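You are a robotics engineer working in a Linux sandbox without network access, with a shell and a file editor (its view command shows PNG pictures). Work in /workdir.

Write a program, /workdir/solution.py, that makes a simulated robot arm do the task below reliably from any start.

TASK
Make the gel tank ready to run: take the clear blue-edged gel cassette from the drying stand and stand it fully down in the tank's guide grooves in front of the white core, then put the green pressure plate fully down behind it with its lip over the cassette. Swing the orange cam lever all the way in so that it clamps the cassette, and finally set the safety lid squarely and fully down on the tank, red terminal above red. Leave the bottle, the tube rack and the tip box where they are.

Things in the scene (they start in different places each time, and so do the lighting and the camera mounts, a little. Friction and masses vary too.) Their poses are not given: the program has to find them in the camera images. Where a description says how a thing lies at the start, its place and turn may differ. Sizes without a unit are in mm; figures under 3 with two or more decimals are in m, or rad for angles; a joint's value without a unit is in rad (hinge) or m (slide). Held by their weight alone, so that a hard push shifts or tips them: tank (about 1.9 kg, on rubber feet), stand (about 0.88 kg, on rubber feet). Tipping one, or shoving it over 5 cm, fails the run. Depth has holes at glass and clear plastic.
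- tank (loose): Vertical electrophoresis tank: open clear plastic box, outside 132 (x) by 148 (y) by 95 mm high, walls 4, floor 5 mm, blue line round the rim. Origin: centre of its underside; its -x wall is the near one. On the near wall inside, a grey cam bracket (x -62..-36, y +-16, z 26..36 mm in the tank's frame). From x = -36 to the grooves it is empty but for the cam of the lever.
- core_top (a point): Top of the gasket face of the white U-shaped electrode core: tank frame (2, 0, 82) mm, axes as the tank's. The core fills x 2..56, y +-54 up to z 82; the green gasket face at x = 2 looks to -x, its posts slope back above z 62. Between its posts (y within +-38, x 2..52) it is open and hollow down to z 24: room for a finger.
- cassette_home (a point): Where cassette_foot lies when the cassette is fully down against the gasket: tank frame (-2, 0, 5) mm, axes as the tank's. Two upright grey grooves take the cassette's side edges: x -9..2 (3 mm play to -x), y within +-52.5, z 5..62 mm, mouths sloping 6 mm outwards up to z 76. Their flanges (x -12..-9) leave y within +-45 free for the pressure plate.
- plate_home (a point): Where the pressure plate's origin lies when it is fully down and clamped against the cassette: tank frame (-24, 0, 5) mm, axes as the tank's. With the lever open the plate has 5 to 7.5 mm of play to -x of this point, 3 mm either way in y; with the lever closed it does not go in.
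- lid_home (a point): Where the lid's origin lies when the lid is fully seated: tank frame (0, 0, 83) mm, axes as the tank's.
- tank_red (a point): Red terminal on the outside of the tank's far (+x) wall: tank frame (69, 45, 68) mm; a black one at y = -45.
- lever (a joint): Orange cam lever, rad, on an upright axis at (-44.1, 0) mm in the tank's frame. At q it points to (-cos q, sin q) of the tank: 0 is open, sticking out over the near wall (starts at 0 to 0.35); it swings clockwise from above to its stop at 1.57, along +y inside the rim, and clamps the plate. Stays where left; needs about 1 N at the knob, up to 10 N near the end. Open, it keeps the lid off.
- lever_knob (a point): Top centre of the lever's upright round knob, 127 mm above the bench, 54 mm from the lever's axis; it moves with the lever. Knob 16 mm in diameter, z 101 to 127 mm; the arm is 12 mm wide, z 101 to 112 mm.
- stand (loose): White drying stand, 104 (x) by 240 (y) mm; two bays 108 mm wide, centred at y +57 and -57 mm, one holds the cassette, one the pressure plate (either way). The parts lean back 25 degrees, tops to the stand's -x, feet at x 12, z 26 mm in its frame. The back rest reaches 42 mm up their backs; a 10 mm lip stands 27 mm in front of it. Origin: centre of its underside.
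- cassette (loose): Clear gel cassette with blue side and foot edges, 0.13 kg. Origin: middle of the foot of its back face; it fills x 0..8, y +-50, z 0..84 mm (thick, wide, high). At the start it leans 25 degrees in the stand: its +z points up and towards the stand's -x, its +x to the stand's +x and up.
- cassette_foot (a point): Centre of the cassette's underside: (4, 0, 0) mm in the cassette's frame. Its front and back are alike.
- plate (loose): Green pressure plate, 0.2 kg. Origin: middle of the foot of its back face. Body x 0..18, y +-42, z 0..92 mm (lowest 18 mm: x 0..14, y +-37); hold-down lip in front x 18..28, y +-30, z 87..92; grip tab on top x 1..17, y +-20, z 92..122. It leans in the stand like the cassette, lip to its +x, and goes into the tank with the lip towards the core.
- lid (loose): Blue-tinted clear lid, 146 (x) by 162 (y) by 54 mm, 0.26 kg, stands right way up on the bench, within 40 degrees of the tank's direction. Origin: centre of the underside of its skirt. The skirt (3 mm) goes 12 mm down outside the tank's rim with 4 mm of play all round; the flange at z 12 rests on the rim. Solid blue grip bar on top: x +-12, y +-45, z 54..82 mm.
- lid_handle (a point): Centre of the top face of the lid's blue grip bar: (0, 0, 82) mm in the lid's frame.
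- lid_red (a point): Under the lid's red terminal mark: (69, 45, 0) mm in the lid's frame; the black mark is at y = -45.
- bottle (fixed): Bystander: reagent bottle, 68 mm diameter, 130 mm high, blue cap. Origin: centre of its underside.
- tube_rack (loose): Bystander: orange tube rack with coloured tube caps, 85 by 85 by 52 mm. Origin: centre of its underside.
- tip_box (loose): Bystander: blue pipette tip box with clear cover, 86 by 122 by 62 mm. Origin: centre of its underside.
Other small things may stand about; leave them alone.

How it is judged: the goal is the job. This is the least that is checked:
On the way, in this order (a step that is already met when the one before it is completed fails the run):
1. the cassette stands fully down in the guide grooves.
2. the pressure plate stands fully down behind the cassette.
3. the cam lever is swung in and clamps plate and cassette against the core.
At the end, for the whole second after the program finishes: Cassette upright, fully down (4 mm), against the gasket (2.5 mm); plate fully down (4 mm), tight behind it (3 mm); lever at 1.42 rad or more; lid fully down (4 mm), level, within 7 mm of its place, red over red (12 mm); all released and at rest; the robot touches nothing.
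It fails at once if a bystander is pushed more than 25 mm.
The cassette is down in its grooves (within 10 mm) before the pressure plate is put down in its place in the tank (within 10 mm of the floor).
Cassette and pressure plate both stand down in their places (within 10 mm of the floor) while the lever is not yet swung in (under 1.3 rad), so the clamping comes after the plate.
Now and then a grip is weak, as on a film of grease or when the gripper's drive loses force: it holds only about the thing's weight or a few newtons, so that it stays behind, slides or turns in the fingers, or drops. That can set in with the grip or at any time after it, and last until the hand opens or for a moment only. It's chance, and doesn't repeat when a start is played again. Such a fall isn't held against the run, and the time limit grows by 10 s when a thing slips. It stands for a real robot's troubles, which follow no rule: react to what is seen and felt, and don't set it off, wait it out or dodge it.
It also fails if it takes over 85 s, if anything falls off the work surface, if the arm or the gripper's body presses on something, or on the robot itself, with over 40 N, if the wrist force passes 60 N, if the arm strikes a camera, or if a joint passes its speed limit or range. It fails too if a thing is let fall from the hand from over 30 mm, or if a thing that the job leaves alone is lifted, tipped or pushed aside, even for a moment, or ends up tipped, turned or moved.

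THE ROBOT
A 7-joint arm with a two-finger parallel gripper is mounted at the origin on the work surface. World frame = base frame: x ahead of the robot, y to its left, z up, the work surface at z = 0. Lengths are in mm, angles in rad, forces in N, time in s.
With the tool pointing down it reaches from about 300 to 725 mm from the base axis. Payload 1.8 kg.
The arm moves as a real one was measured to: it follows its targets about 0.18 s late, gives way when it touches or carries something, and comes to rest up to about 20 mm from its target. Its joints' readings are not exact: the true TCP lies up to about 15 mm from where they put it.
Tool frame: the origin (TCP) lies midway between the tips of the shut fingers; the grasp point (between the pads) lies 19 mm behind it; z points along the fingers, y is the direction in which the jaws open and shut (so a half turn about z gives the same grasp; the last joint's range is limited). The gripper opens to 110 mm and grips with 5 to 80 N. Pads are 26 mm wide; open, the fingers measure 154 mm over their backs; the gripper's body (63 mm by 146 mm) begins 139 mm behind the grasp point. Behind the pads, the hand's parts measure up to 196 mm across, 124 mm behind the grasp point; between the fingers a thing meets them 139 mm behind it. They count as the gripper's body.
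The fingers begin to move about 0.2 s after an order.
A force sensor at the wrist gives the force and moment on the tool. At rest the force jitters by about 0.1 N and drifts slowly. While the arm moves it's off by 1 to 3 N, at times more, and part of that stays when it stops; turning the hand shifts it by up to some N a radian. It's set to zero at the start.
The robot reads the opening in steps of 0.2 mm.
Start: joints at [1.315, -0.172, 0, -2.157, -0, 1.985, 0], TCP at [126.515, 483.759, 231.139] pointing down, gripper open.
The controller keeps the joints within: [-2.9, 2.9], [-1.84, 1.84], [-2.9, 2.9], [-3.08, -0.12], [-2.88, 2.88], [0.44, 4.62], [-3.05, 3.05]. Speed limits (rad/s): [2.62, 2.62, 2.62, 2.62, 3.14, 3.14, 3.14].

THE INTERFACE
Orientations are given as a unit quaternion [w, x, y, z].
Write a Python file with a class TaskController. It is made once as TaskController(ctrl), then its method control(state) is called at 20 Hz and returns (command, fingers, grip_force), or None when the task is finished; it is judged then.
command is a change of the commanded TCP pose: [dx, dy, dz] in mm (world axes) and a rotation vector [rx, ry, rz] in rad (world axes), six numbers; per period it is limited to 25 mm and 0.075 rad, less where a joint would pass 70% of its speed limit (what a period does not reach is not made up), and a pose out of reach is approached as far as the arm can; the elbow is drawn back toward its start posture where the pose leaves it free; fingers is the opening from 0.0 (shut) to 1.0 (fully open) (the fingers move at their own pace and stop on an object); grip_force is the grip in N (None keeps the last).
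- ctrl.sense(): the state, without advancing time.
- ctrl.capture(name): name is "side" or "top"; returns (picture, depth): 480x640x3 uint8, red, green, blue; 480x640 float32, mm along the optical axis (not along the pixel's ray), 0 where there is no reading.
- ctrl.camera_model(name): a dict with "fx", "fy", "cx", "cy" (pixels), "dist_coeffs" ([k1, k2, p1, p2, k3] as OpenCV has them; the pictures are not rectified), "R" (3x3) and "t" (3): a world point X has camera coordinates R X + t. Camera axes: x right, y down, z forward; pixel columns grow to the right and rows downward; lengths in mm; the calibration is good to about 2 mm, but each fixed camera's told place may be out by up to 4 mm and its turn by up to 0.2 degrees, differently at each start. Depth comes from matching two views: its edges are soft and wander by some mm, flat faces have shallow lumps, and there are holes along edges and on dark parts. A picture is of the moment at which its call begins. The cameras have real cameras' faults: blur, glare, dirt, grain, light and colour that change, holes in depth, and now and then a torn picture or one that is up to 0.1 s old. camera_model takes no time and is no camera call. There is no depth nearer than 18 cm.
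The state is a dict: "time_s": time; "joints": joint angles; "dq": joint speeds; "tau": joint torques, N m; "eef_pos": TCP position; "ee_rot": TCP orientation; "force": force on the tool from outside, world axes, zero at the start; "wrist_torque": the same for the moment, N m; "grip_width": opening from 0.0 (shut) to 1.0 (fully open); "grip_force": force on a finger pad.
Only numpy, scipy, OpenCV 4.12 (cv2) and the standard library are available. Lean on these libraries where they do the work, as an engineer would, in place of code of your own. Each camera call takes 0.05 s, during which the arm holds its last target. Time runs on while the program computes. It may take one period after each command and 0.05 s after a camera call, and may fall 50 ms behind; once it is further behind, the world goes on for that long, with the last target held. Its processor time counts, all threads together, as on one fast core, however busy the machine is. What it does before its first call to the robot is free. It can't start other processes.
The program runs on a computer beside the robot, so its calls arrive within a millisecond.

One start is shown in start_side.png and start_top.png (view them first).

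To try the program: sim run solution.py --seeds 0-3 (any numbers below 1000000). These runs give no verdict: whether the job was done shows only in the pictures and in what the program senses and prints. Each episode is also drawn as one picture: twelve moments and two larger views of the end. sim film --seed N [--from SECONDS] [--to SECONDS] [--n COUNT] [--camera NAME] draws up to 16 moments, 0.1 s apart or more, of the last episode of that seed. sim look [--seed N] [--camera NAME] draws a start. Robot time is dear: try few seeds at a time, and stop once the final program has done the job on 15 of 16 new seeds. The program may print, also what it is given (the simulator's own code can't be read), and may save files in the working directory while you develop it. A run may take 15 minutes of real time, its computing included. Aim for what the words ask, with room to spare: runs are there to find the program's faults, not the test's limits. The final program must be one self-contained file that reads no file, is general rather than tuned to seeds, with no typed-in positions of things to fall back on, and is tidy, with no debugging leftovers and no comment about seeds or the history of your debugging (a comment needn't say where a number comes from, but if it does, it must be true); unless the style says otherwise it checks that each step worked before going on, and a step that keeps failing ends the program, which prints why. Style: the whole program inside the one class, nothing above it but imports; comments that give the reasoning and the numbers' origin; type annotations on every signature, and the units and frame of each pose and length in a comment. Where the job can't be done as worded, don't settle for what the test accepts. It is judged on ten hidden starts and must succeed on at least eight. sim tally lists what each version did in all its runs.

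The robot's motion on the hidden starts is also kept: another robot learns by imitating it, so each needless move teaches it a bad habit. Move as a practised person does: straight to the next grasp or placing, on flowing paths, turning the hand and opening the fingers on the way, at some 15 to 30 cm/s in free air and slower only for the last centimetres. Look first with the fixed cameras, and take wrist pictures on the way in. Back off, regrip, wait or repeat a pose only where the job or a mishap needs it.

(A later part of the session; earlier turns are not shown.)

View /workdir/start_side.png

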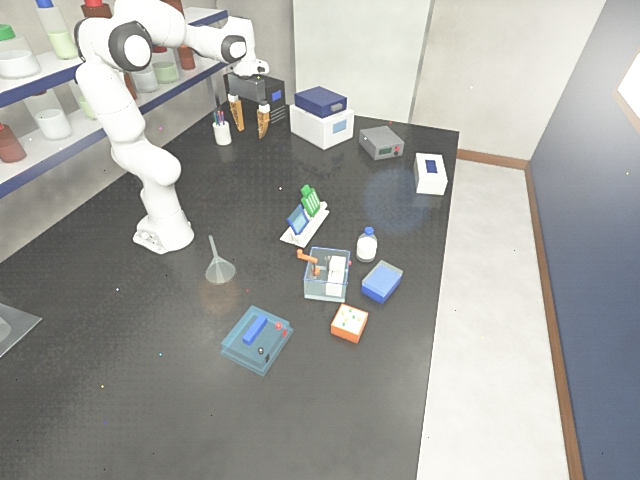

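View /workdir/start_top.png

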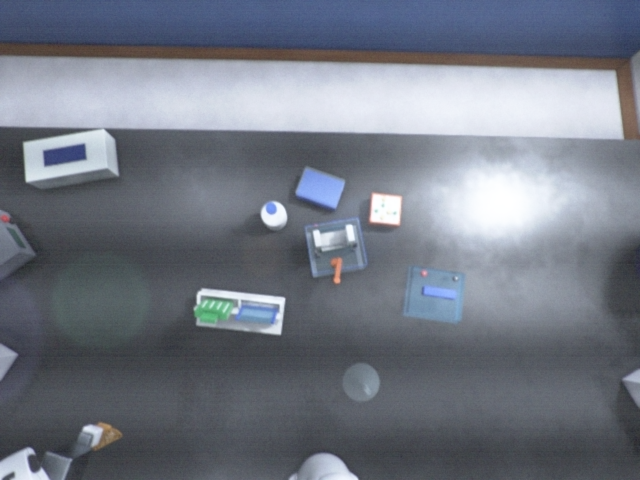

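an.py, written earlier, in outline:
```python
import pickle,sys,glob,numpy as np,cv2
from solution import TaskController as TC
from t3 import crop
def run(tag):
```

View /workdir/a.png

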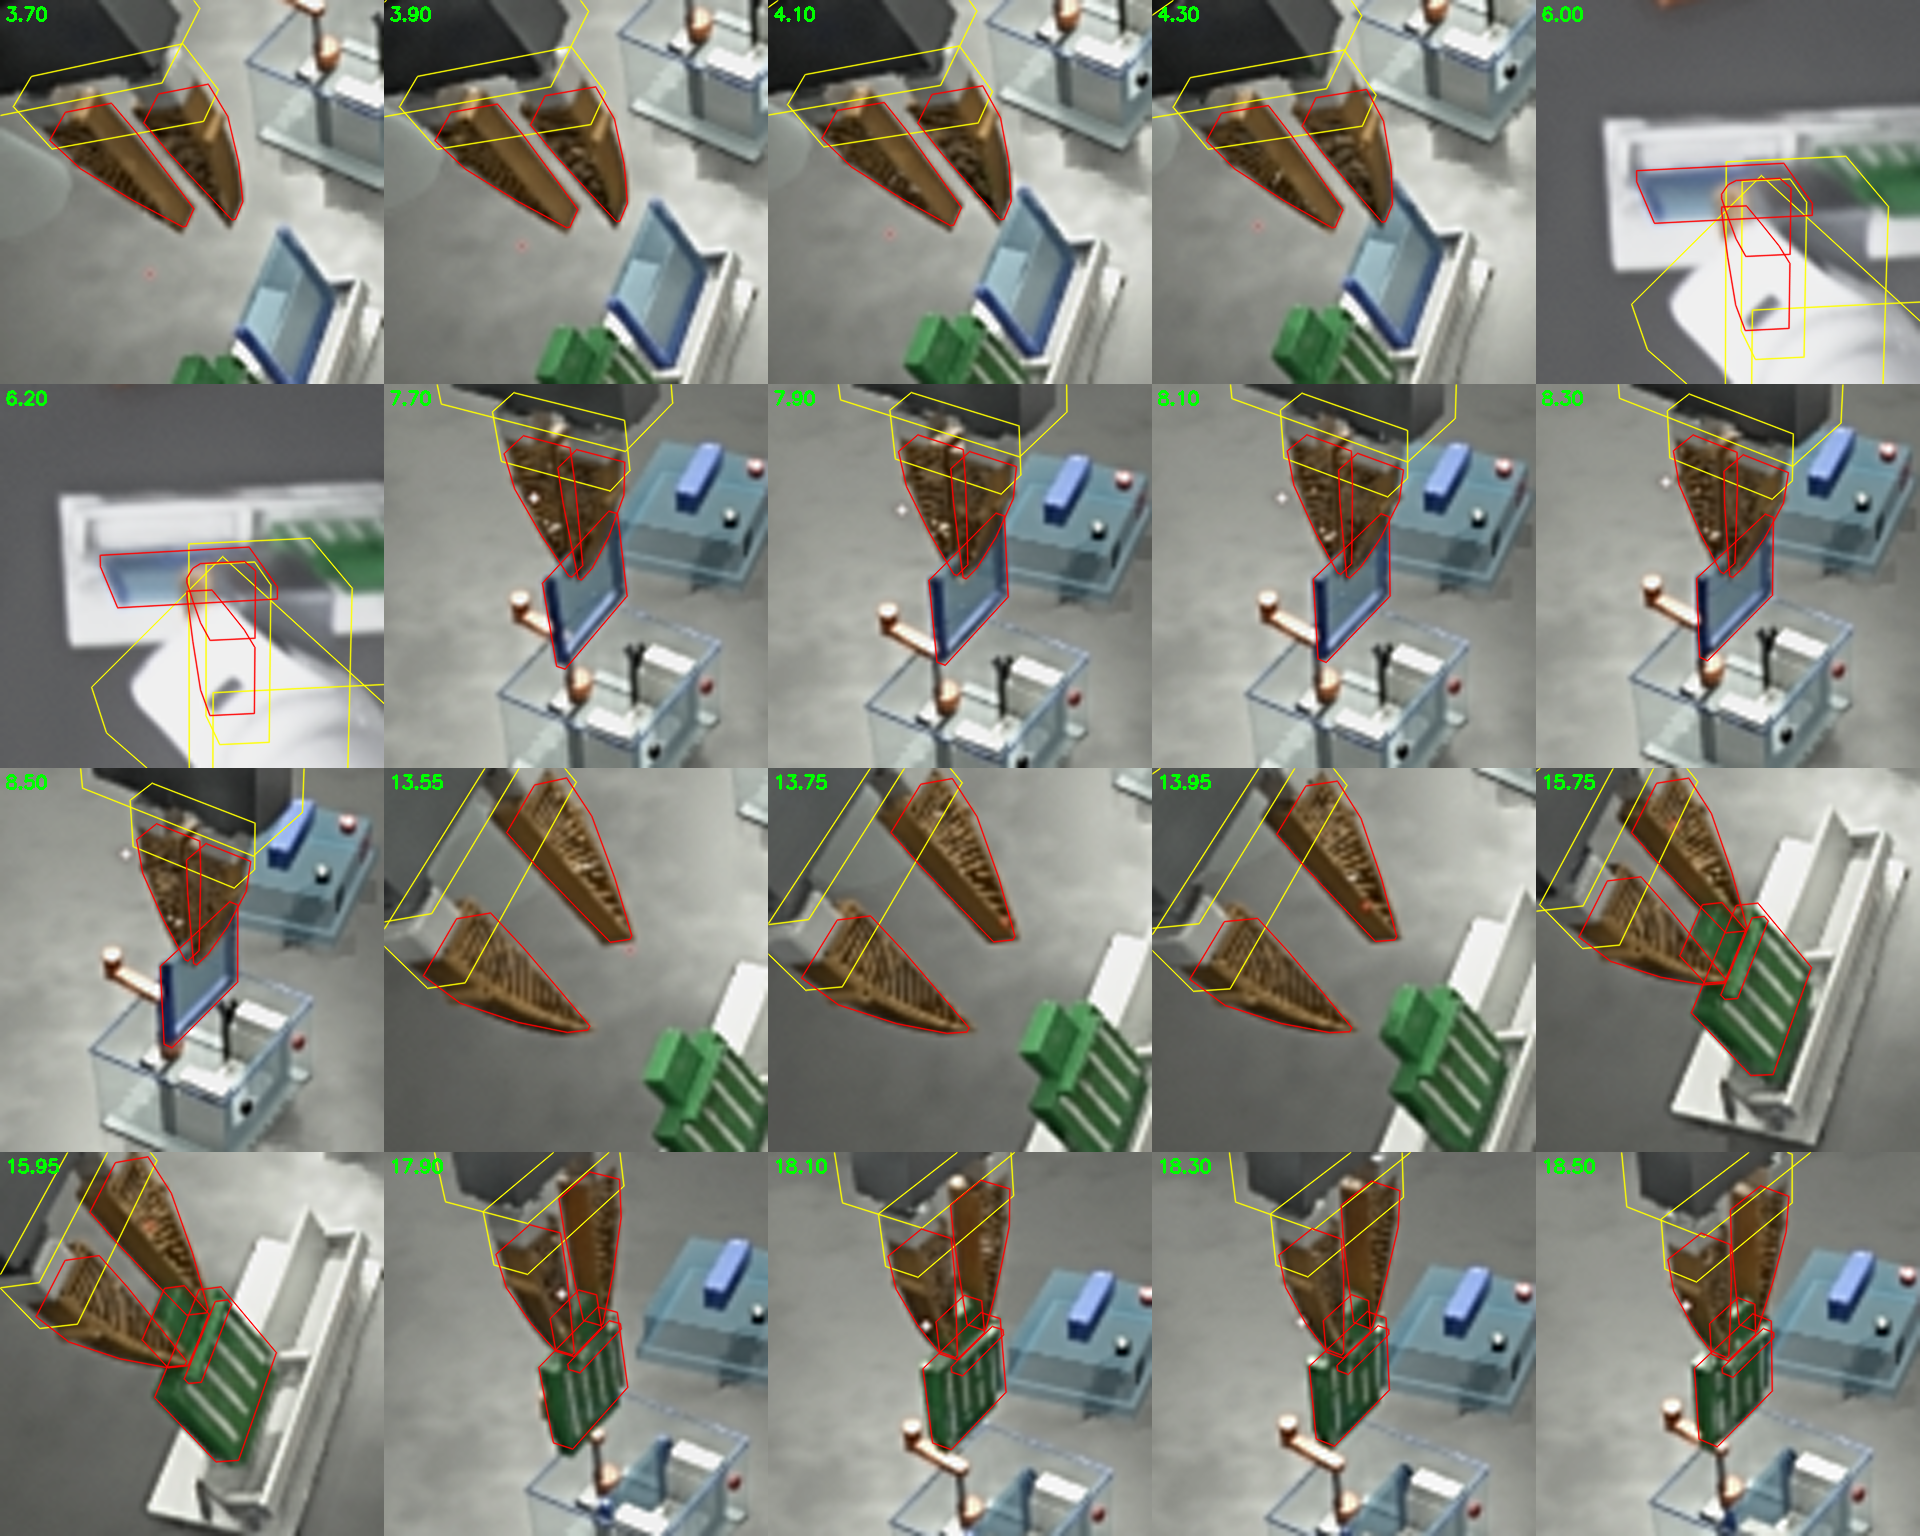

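```bash
cd /workdir; cat > idn.py <<'E'
from an import *
from scipy.spatial.transform import Rotation as Rot
t=TC(None); Z=np.zeros(10)
def jac(F): return np.array([np.r_[np.cross(f[:3,2],F[7][:3,3]-f[:3,3]),f[:3,2]] for f in F[:7]]).T
W=np.array([1e-3]*3+[1]*3); q0=np.array([1.315,-0.172,0,-2.157,0,1.985,0])
def ik(cmds,g):
    q=q0.copy(); out=[]
    for C in cmds:
        for it in range(3):
            F=t.links(q,Z); J=jac(F)*W[:,None]; Ji=np.linalg.pinv(J)
            q=q+Ji@(t.difference(C,F[7])*W)+(g*(np.eye(7)-Ji@J)@(q0-q) if it==0 else 0)
        out.append(q)
    return np.array(out)
def mv(i):
    L=pickle.load(open(f'd2/r{i}.pkl','rb'))['log']
    return [l[0] for l in L],[t.pose(l[1],Rot.from_quat(l[2]).as_rotvec()) for l in L]
def plot(T,curves,h=220,w=1900):
    im=np.full((h,w,3),255,np.uint8); 
    for y,col in curves:
        p=np.c_[(T-T[0])/(T[-1]-T[0])*w,h/2-y*h/2]; cv2.polylines(im,[(p*16).astype(np.int32)],False,col,1,cv2.LINE_AA,4)
    cv2.line(im,(0,h//2),(w,h//2),(150,150,150)); cv2.line(im,(0,0),(w,0),(0,0,0)); return im
if __name__=='__main__':
  S,C=mv(0); T=np.array([s['time_s'] for s in S]); Q=np.array([s['joints'] for s in S]); DQ=np.array([s['dq'] for s in S])
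  best=[]
  for g in(0,.01,.02,.05,.1,.2,.5):
    e=ik(C,g)-Q; print(g,(e[abs(DQ).max(1)<.01].std(0)*1e3)); best.append((e[abs(DQ).max(1)<.01].std(0).sum(),g))
  e=ik(C,min(best)[1])-Q
  cv2.imwrite('a.png',np.vstack([plot(T,[(e[:,j]/.08,(0,0,255)),(DQ[:,j]*.18/.08,(255,0,0))]) for j in range(7)]))
  for j in range(7):
    m=abs(DQ[:,j])>.03; A=np.c_[DQ[:,j],np.gradient(DQ[:,j],T),np.sign(DQ[:,j]),np.ones(len(T))]; w=np.linalg.lstsq(A[m],e[m,j],rcond=None)[0]; print(j,w*1e3,(A@w-e[:,j])[m].std()*1e3)
E
python3 idn.py
```

View /workdir/a.png

```text
0 [336.5  69.1 333.9  10.5 260.9  15.3 202.3]
0.01 [337.1  81.4 335.5  10.2 289.   13.4 222.6]
0.02 [347.9  92.9 346.7   9.8 314.6  11.4 241. ]
0.05 [354.2  99.3 353.3   9.6 328.3  10.4 250.8]
0.1 [350.7  96.3 349.7   9.7 321.8  10.9 246.2]
0.2 [349.3  95.2 348.3   9.8 319.3  11.1 244.4]
0.5 [349.2  95.1 348.2   9.8 319.1  11.1 244.3]
0 [1337.9  168.8 -151.9  553.8] 230.61925444874356
1 [307.1  12.   41.6 -58.4] 70.25003415933195
2 [ -33.2    9.6  -88.7 -527.5] 224.2726975029844
3 [281.3  33.8  17.2  10.3] 10.893879281718199
4 [ 795.1   75.2 -283.2 -279. ] 261.21037115743593
5 [207.3  33.6  15.2 -28.3] 24.014320885842377
6 [297.6  60.7   7.4 163.9] 187.16268091461322
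```

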